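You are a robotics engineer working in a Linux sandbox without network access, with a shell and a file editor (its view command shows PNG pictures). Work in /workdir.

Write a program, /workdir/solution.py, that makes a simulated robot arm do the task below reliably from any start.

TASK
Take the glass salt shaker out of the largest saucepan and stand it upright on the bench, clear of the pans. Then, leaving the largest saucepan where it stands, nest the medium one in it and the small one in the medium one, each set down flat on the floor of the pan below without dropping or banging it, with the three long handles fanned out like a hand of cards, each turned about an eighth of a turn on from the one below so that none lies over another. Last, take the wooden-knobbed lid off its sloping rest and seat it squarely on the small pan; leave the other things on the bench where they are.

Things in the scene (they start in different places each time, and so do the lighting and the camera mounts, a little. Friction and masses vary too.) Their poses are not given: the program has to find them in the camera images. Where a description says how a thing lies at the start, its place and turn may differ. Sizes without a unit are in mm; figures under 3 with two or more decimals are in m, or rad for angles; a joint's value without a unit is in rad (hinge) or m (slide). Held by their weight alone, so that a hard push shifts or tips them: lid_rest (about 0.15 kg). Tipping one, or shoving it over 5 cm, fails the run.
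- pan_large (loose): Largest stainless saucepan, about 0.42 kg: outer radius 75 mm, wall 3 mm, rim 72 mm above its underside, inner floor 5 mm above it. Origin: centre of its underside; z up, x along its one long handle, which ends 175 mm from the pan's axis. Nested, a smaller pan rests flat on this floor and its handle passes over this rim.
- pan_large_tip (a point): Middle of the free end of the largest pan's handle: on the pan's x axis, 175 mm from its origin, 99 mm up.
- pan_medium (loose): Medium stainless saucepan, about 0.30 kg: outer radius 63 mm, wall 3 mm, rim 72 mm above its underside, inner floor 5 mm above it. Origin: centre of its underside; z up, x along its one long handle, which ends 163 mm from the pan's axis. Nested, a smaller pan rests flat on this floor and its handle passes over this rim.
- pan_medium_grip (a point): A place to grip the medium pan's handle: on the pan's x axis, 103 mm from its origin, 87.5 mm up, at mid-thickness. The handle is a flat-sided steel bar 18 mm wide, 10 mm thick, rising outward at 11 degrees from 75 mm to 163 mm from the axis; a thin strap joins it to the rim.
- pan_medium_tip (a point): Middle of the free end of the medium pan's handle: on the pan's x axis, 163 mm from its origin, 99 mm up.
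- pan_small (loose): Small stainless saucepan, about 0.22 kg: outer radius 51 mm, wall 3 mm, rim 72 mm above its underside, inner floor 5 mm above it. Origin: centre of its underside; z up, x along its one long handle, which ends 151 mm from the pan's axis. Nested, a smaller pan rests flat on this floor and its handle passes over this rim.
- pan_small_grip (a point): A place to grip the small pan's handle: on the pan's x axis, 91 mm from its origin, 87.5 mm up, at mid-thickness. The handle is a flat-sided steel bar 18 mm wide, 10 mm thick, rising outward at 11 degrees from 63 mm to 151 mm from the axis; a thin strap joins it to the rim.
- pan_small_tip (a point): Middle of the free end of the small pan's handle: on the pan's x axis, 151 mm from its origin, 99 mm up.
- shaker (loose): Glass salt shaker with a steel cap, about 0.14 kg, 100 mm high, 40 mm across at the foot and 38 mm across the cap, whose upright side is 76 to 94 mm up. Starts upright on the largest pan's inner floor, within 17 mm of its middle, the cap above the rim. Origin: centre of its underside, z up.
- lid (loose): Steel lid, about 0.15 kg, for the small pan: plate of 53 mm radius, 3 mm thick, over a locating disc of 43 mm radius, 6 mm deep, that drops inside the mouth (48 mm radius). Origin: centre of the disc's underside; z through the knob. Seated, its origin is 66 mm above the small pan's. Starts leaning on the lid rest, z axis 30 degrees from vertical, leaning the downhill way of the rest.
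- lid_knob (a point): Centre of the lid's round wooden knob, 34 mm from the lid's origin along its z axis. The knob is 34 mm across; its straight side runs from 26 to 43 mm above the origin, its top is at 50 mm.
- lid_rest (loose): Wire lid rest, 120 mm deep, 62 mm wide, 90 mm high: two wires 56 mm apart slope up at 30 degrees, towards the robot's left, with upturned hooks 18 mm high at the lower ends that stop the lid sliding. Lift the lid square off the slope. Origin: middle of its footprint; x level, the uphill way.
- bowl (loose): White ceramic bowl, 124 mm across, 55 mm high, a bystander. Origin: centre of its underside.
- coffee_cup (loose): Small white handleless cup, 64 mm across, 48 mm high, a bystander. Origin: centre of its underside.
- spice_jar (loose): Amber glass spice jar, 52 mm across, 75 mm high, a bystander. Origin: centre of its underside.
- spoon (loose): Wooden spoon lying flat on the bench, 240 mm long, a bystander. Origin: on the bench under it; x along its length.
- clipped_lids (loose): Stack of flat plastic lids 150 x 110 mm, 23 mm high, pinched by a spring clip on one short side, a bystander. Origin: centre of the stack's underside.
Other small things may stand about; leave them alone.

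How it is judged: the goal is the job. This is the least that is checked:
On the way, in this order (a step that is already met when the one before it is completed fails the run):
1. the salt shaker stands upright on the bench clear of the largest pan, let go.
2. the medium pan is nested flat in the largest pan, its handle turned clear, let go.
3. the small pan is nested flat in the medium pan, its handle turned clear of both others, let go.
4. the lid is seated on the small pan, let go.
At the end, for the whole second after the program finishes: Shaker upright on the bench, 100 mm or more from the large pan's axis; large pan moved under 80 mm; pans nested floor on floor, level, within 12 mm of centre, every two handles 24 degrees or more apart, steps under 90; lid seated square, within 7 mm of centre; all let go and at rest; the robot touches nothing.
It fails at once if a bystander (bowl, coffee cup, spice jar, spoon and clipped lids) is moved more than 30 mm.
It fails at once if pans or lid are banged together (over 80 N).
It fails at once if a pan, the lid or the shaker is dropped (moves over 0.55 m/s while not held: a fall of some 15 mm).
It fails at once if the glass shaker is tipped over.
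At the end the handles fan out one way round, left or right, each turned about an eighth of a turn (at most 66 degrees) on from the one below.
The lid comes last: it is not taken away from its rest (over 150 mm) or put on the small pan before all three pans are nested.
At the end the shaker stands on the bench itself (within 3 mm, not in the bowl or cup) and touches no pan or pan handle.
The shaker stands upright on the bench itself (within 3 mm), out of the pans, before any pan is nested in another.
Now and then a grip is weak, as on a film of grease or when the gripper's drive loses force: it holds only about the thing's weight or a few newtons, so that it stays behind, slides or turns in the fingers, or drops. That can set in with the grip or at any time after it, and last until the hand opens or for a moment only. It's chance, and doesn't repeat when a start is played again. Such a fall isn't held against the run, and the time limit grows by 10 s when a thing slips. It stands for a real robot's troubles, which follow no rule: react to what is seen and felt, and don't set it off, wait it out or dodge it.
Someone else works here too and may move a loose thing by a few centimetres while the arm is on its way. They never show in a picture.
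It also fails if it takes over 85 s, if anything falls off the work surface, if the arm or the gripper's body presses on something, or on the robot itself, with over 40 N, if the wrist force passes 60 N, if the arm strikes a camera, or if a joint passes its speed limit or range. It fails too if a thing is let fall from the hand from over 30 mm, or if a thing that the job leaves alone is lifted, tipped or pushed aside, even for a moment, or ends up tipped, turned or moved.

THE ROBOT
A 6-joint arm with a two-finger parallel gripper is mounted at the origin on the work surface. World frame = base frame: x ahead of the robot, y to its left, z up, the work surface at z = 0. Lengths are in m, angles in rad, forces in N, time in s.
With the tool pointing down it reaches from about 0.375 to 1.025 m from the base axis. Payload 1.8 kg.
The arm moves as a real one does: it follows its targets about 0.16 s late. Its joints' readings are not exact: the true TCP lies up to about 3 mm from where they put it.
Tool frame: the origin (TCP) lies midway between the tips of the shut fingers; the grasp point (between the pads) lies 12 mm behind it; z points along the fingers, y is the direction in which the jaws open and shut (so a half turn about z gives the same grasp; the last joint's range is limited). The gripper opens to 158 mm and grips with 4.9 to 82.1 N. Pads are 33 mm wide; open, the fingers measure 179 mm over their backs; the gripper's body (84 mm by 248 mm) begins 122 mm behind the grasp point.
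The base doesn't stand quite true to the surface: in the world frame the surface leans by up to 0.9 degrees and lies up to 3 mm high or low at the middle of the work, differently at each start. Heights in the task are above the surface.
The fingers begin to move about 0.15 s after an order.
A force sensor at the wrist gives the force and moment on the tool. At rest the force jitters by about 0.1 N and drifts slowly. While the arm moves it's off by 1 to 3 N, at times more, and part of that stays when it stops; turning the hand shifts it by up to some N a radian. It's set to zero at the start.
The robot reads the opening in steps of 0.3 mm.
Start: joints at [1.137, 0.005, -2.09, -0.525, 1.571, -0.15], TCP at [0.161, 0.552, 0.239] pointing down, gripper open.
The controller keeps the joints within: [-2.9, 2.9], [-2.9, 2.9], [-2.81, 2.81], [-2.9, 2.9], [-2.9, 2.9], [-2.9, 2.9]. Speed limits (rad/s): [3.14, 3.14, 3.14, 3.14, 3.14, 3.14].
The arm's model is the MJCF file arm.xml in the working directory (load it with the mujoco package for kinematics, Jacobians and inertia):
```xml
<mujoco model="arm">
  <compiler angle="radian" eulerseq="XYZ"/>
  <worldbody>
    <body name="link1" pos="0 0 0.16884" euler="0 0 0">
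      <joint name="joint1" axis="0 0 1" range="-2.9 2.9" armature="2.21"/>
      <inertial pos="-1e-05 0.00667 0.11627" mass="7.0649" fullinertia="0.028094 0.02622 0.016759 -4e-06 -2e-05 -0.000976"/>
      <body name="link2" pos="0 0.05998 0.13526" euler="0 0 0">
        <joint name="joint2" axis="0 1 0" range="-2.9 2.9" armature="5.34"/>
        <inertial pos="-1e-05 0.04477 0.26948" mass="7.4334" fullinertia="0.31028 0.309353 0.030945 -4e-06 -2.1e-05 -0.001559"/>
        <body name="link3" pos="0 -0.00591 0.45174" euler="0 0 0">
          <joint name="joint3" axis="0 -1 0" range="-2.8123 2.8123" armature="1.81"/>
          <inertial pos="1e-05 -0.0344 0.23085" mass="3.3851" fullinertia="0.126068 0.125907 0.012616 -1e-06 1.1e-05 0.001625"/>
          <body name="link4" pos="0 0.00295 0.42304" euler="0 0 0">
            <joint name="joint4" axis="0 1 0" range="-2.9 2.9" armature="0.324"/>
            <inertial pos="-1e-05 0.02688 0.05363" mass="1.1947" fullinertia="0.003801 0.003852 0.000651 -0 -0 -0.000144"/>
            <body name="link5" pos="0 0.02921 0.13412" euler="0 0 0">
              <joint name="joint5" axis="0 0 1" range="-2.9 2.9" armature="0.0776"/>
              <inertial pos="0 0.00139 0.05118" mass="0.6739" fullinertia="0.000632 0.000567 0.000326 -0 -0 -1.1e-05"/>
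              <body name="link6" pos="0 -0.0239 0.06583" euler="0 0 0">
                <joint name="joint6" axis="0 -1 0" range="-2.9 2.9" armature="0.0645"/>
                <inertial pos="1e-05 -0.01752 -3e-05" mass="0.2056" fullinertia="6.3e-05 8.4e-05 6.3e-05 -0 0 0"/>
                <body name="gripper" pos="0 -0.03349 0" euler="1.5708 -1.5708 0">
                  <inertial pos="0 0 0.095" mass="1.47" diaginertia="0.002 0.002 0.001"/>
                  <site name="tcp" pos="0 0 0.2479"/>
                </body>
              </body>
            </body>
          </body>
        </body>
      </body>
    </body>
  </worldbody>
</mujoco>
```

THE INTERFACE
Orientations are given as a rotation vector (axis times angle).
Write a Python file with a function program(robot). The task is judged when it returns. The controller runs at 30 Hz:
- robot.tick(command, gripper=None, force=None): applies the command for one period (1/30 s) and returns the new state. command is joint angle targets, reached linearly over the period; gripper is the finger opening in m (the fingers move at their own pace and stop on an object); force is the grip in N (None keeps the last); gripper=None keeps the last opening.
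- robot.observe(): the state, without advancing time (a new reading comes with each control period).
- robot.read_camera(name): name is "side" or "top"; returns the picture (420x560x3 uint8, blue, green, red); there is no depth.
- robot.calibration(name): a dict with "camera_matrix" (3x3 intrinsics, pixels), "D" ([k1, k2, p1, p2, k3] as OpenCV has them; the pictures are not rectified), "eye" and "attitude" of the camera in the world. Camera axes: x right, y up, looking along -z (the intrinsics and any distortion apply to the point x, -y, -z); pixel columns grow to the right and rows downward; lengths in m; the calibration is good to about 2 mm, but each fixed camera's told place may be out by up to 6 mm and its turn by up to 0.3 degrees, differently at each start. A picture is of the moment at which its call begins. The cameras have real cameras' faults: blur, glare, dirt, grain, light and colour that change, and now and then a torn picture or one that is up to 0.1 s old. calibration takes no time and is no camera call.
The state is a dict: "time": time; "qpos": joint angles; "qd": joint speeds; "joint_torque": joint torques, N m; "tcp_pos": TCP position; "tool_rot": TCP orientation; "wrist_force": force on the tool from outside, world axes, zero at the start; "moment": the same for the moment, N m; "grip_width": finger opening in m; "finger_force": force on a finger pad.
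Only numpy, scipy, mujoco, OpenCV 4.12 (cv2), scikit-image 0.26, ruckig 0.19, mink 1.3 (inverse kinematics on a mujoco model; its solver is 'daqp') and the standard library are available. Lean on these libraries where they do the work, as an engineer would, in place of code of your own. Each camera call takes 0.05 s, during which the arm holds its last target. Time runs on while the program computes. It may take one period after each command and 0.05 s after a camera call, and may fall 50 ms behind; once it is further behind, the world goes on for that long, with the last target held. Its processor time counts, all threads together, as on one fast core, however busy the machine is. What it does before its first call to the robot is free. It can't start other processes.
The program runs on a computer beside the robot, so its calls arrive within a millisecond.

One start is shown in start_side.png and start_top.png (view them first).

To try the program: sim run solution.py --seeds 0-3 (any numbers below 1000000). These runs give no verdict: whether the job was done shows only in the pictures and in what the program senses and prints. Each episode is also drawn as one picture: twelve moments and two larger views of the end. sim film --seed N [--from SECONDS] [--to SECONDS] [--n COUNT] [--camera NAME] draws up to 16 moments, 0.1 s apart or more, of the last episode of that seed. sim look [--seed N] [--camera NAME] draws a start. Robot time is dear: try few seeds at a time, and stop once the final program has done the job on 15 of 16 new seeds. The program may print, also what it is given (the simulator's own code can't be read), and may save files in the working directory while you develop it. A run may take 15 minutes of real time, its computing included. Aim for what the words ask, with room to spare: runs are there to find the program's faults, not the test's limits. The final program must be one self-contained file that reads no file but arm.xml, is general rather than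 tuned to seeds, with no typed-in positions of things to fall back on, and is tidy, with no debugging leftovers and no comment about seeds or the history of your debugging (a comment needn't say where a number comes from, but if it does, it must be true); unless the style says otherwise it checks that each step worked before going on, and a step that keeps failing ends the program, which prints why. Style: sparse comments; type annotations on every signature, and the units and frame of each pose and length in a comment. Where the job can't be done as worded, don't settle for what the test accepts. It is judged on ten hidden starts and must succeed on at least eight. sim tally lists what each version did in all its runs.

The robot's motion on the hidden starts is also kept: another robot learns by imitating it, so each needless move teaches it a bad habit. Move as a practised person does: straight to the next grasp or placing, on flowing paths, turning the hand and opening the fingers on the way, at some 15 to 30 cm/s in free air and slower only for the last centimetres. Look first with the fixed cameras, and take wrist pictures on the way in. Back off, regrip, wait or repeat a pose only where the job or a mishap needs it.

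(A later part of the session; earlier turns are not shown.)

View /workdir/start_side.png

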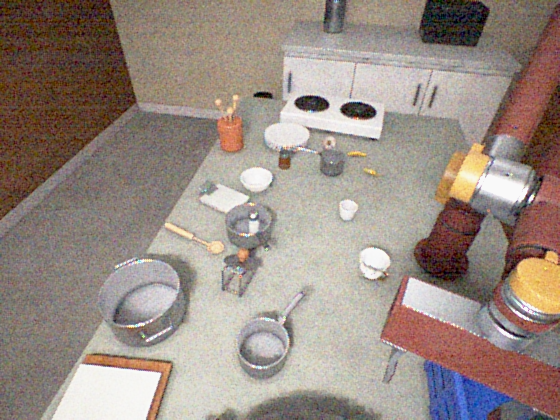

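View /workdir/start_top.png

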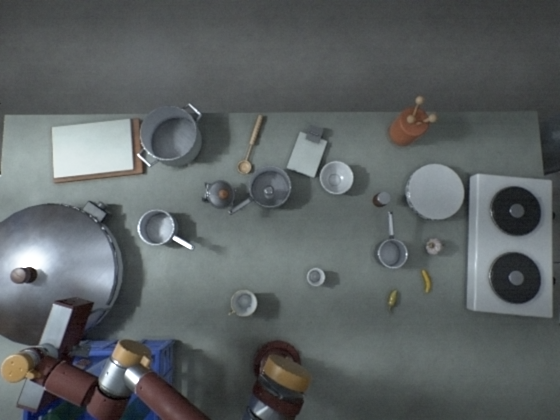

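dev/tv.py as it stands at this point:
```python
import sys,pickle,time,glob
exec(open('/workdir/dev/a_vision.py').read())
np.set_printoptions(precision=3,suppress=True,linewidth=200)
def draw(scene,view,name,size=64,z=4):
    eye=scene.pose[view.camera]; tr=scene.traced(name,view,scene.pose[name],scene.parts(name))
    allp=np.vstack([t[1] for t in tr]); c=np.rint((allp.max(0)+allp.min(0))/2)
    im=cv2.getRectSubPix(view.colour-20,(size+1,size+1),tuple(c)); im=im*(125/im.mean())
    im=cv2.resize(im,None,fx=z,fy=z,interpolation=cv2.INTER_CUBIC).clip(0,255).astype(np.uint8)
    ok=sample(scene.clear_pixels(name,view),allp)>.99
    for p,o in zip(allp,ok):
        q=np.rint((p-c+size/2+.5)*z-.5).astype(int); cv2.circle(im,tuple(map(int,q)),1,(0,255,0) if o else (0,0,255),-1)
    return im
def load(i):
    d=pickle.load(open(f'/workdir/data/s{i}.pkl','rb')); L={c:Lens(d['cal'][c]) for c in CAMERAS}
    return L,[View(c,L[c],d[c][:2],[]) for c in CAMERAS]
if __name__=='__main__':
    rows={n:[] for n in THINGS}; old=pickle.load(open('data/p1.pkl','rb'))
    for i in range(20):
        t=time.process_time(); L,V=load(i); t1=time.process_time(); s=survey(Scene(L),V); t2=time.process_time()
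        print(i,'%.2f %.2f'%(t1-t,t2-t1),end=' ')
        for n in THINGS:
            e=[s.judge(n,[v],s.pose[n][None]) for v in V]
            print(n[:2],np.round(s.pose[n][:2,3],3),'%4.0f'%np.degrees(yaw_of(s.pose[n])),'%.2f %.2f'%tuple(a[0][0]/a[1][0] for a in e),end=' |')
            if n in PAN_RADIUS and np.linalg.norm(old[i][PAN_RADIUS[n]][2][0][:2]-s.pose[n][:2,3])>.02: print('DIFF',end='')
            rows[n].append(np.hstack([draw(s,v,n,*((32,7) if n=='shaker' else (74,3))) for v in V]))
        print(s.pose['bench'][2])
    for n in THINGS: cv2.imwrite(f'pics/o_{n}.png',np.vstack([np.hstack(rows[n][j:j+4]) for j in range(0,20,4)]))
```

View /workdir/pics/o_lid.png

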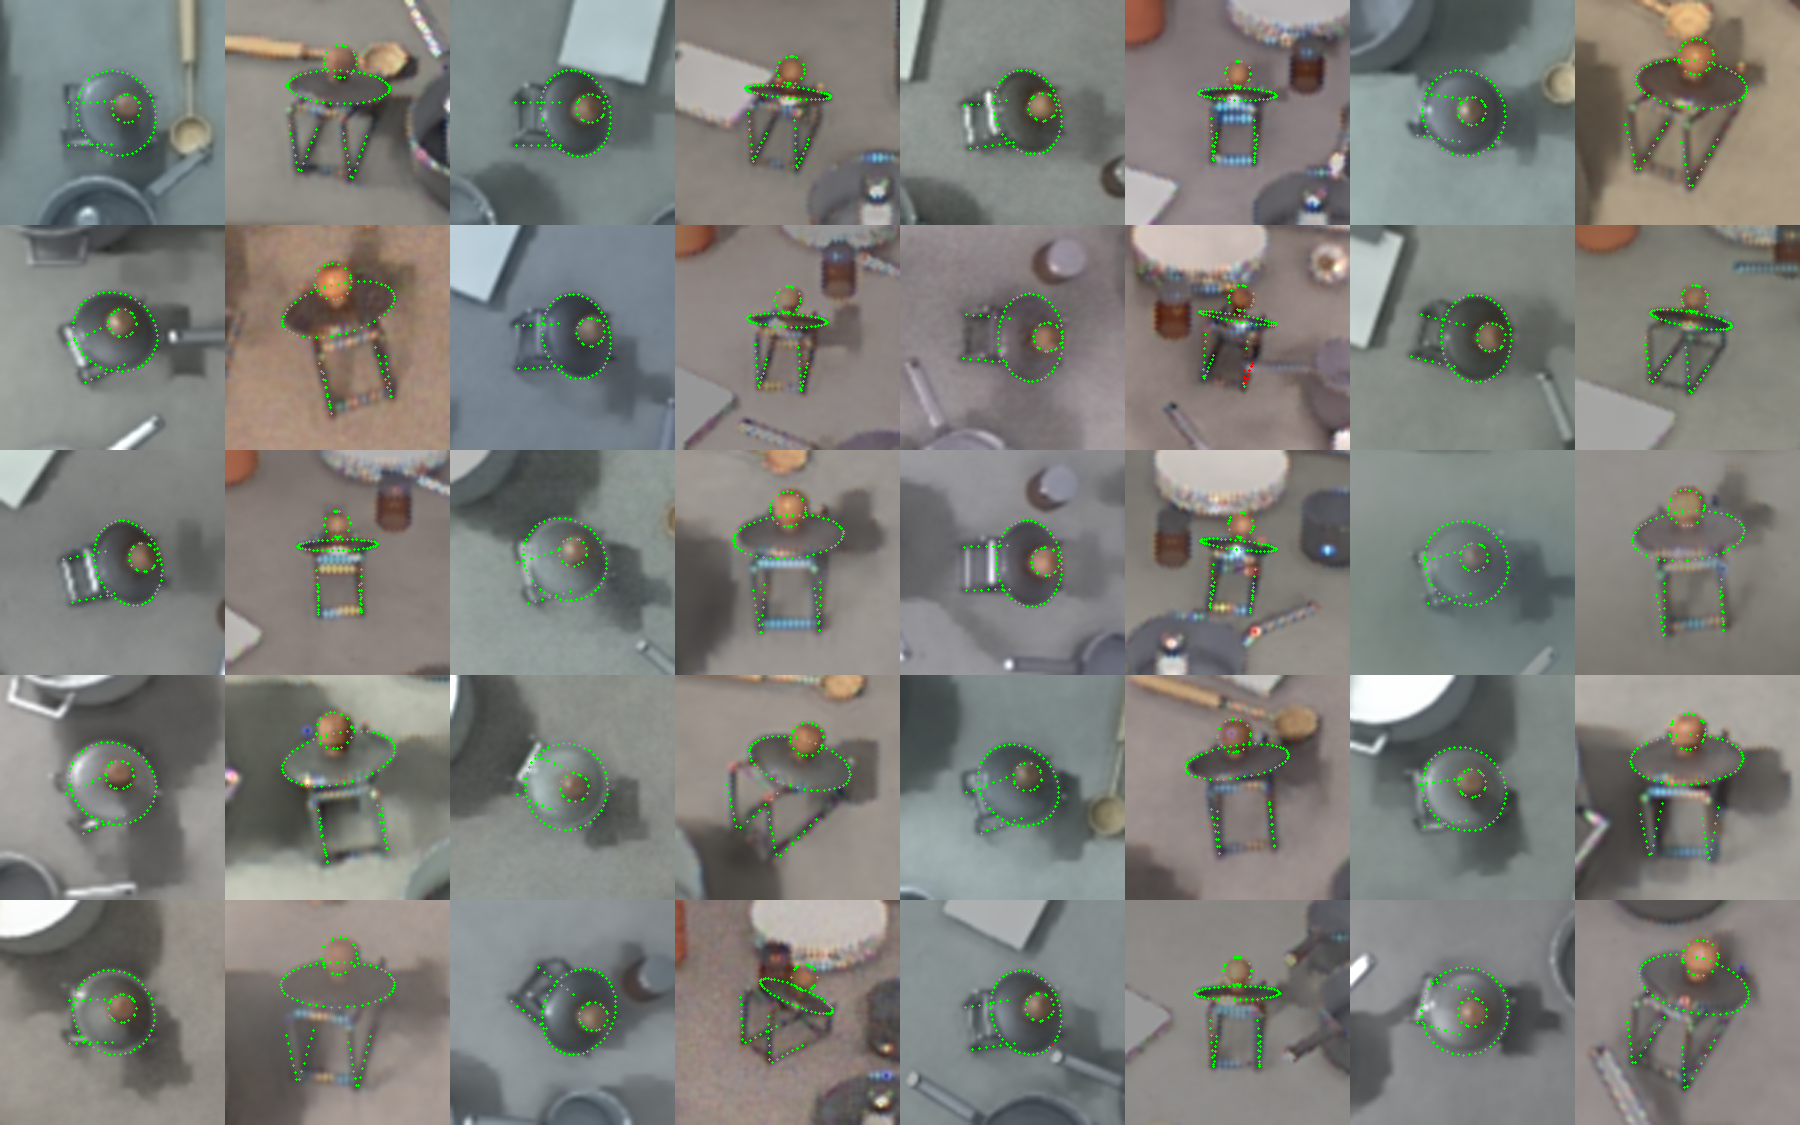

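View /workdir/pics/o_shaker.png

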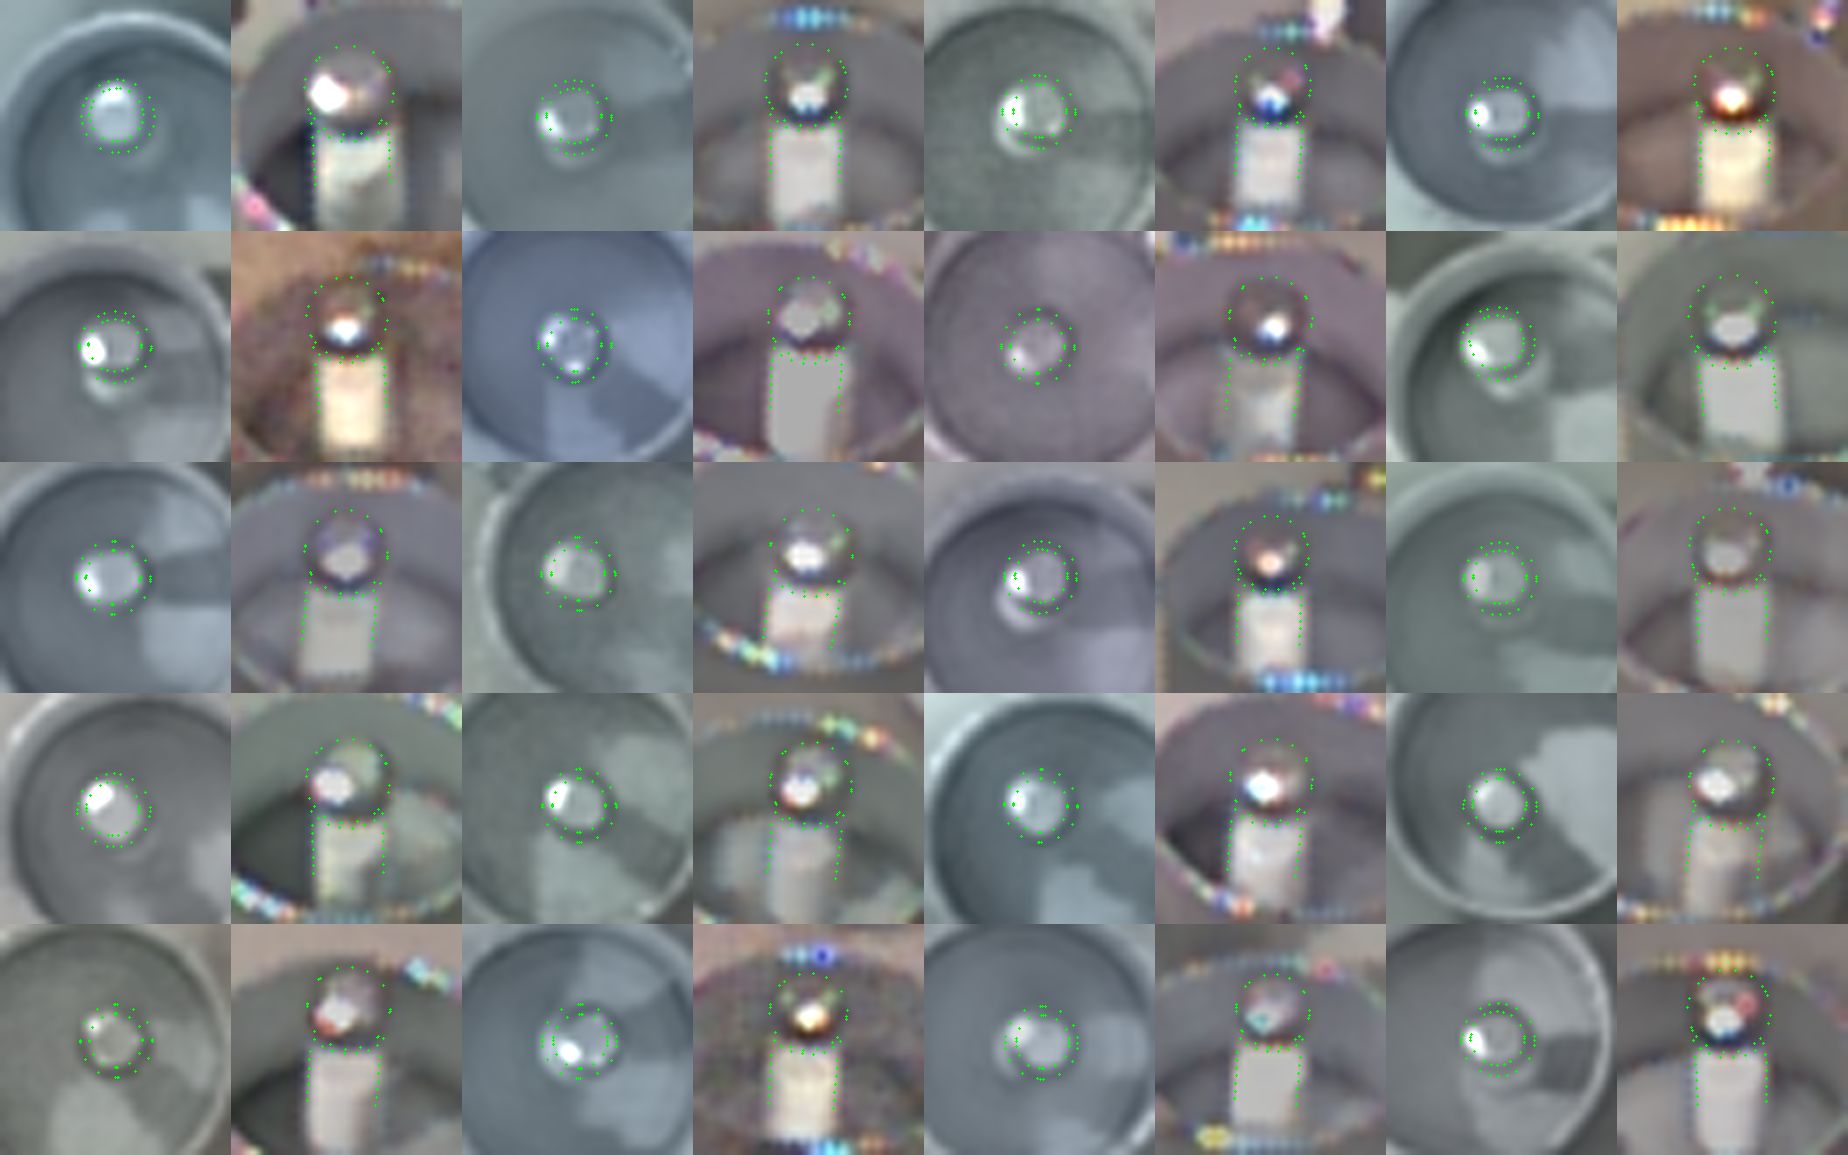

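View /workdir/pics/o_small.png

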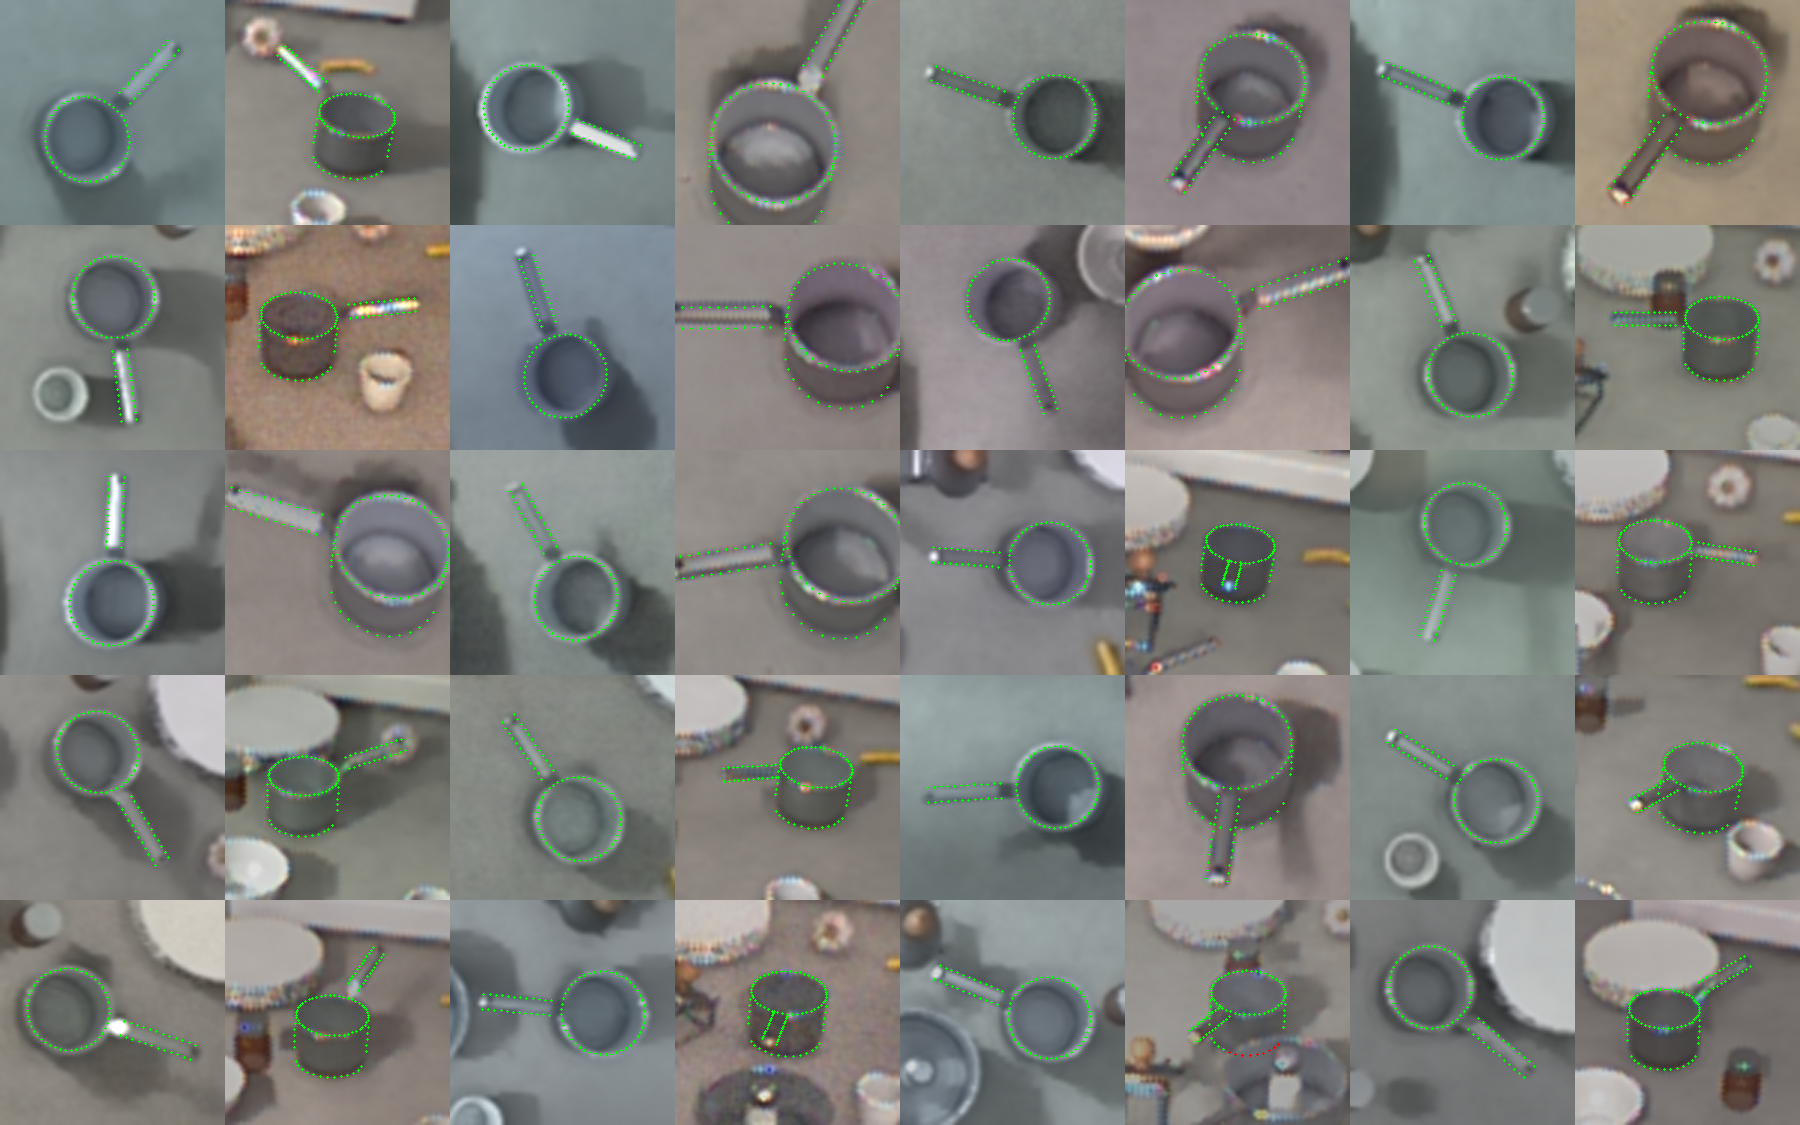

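```bash
cd /workdir; env | grep -i -E "thread|PYTHON"; cat > dev/fit.py <<'E'
exec(open('/workdir/dev/tv.py').read().split("if __name__")[0])
import cProfile,pstats
D=[load(i) for i in range(20)]
p=cProfile.Profile(); p.enable(); L,V=load(0); survey(Scene(L),V); p.disable(); pstats.Stats(p).sort_stats('tottime').print_stats(12)
S=[];F=[]
for L,V in D:
    s=Scene(L)
    for n in PAN_RADIUS: s=find_pan(s,n,V)
    for n in PAN_RADIUS:
        find_handle(s,n,V)
        for v in V: s.measure(n,v)
    S.append(s); F.append(survey(Scene(L),V))
print('bench',np.mean([s.pose['bench'][2] for s in S],0),np.std([s.pose['bench'][2] for s in S],0))
base=LID_ON_REST.copy()
def lidscore(s,f,V,parts):
    s=copy.deepcopy(s); T=s.resting('lid','rest',f.pose['lid'][:2,3],yaw_of(f.pose['lid'])); s.pose['lid']=T; s.support['lid']='rest'
    P=variants(T,disc_grid(.004,.001),np.radians([-3,0,3])); return s.judge('lid',V,P,parts)[0].max()
for z in np.arange(.050,.063,.002):
    LID_ON_REST[:]=base[0],0,z; contours.cache_clear()
    print('z %.3f'%z,[round(np.mean([lidscore(s,f,V,pp) for s,f,(L,V) in zip(S,F,D)]),3) for pp in (('plate','knob'),('plate',),('knob',))])
for x in np.arange(-.018,-.002,.002):
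    LID_ON_REST[:]=x,0,base[2]; contours.cache_clear()
    print('x %.3f'%x,np.mean([lidscore(s,f,V,()) for s,f,(L,V) in zip(S,F,D)]))
# single contours at the fitted poses
def one(name,cam,c):
    r=[]
    for f,(L,V) in zip(F,D):
        v=V[CAMERAS.index(cam)]; px,n=v.lens.trace(f.pose[cam],f.pose[name],c); r.append(v.strength(v.energy(c,px,n)).mean())
    return round(float(np.mean(r)),2)
for cam in CAMERAS:
    for line in(0,1,-1): print('plate',cam,line,[one('lid',cam,ring(r,.0075,48,line=line)) for r in np.arange(.049,.0561,.001)])
    print('knob',cam,[one('lid',cam,ball(.035*UP,r,bright_inside=True,wooden=True)) for r in np.arange(.013,.0201,.001)],[one('lid',cam,ball(z*UP,.017,bright_inside=True,wooden=True)) for z in np.arange(.029,.0421,.002)])
    print('rim',cam,[one('large',cam,ring(r,RIM,48,line=1)) for r in np.arange(.070,.0781,.001)])
    print('handle',cam,[one('medium',cam,tube(handle_point('medium',.014),handle_point('medium',.096),r,12,line=-1)) for r in np.arange(.006,.0121,.001)])
E
python dev/fit.py
```

```text
PYTHONDONTWRITEBYTECODE=1
         128875 function calls (128603 primitive calls) in 1.657 seconds

   Ordered by: internal time
   List reduced from 259 to 12 due to restriction <12>

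   ncalls  tottime  percall  cumtime  percall filename:lineno(function)
      268    0.219    0.001    0.393    0.001 <string>:225(energy)
      459    0.174    0.000    0.174    0.000 {remap}
     2284    0.162    0.000    0.188    0.000 <string>:188(project)
        4    0.125    0.031    0.125    0.031 {merge}
     2017    0.097    0.000    0.097    0.000 {Rodrigues}
        2    0.091    0.045    0.091    0.045 {split}
       14    0.090    0.006    0.090    0.006 {Sobel}
     2286    0.085    0.000    0.096    0.000 <string>:46(apply)
     1052    0.053    0.000    0.221    0.000 <string>:194(trace)
        2    0.046    0.023    0.396    0.198 <string>:214(__init__)
       34    0.033    0.001    0.492    0.014 <string>:379(measure)
     2189    0.028    0.000    0.028    0.000 {method 'astype' of 'numpy.ndarray' objects}


bench [ 0.005  0.002  1.    -0.001] [0.009 0.004 0.    0.002]
z 0.050 [np.float32(1.406), np.float32(0.771), np.float32(0.675)]
z 0.052 [np.float32(1.463), np.float32(0.83), np.float32(0.68)]
z 0.054 [np.float32(1.501), np.float32(0.875), np.float32(0.679)]
z 0.056 [np.float32(1.516), np.float32(0.892), np.float32(0.672)]
z 0.058 [np.float32(1.502), np.float32(0.89), np.float32(0.658)]
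z 0.060 [np.float32(1.479), np.float32(0.893), np.float32(0.632)]
z 0.062 [np.float32(1.436), np.float32(0.879), np.float32(0.602)]
x -0.018 1.9547161
x -0.016 1.9840088
x -0.014 2.0079198
x -0.012 2.023041
x -0.010 2.039603
x -0.008 2.043468
x -0.006 2.037807
x -0.004 2.027102
plate top 0 [0.53, 0.55, 0.56, 0.57, 0.56, 0.55, 0.53, 0.5]
plate top 1 [0.58, 0.59, 0.6, 0.61, 0.6, 0.59, 0.58, 0.57]
plate top -1 [0.64, 0.65, 0.64, 0.64, 0.63, 0.62, 0.6, 0.58]
knob top [0.52, 0.54, 0.55, 0.56, 0.57, 0.58, 0.58, 0.58] [0.55, 0.56, 0.57, 0.57, 0.57, 0.56, 0.56]
rim top [0.75, 0.78, 0.81, 0.81, 0.8, 0.78, 0.74, 0.67, 0.6]
handle top [0.64, 0.69, 0.71, 0.72, 0.71, 0.69, 0.66]
plate side 0 [0.5, 0.51, 0.52, 0.52, 0.52, 0.51, 0.49, 0.46]
plate side 1 [0.57, 0.58, 0.58, 0.58, 0.58, 0.57, 0.55, 0.54]
plate side -1 [0.61, 0.61, 0.61, 0.6, 0.59, 0.58, 0.57, 0.55]
knob side [0.48, 0.52, 0.55, 0.56, 0.57, 0.57, 0.56, 0.55] [0.55, 0.58, 0.59, 0.57, 0.54, 0.48, 0.41]
rim side [0.64, 0.67, 0.7, 0.72, 0.72, 0.71, 0.68, 0.65, 0.62]
handle side [0.61, 0.64, 0.65, 0.64, 0.62, 0.58, 0.51]
```

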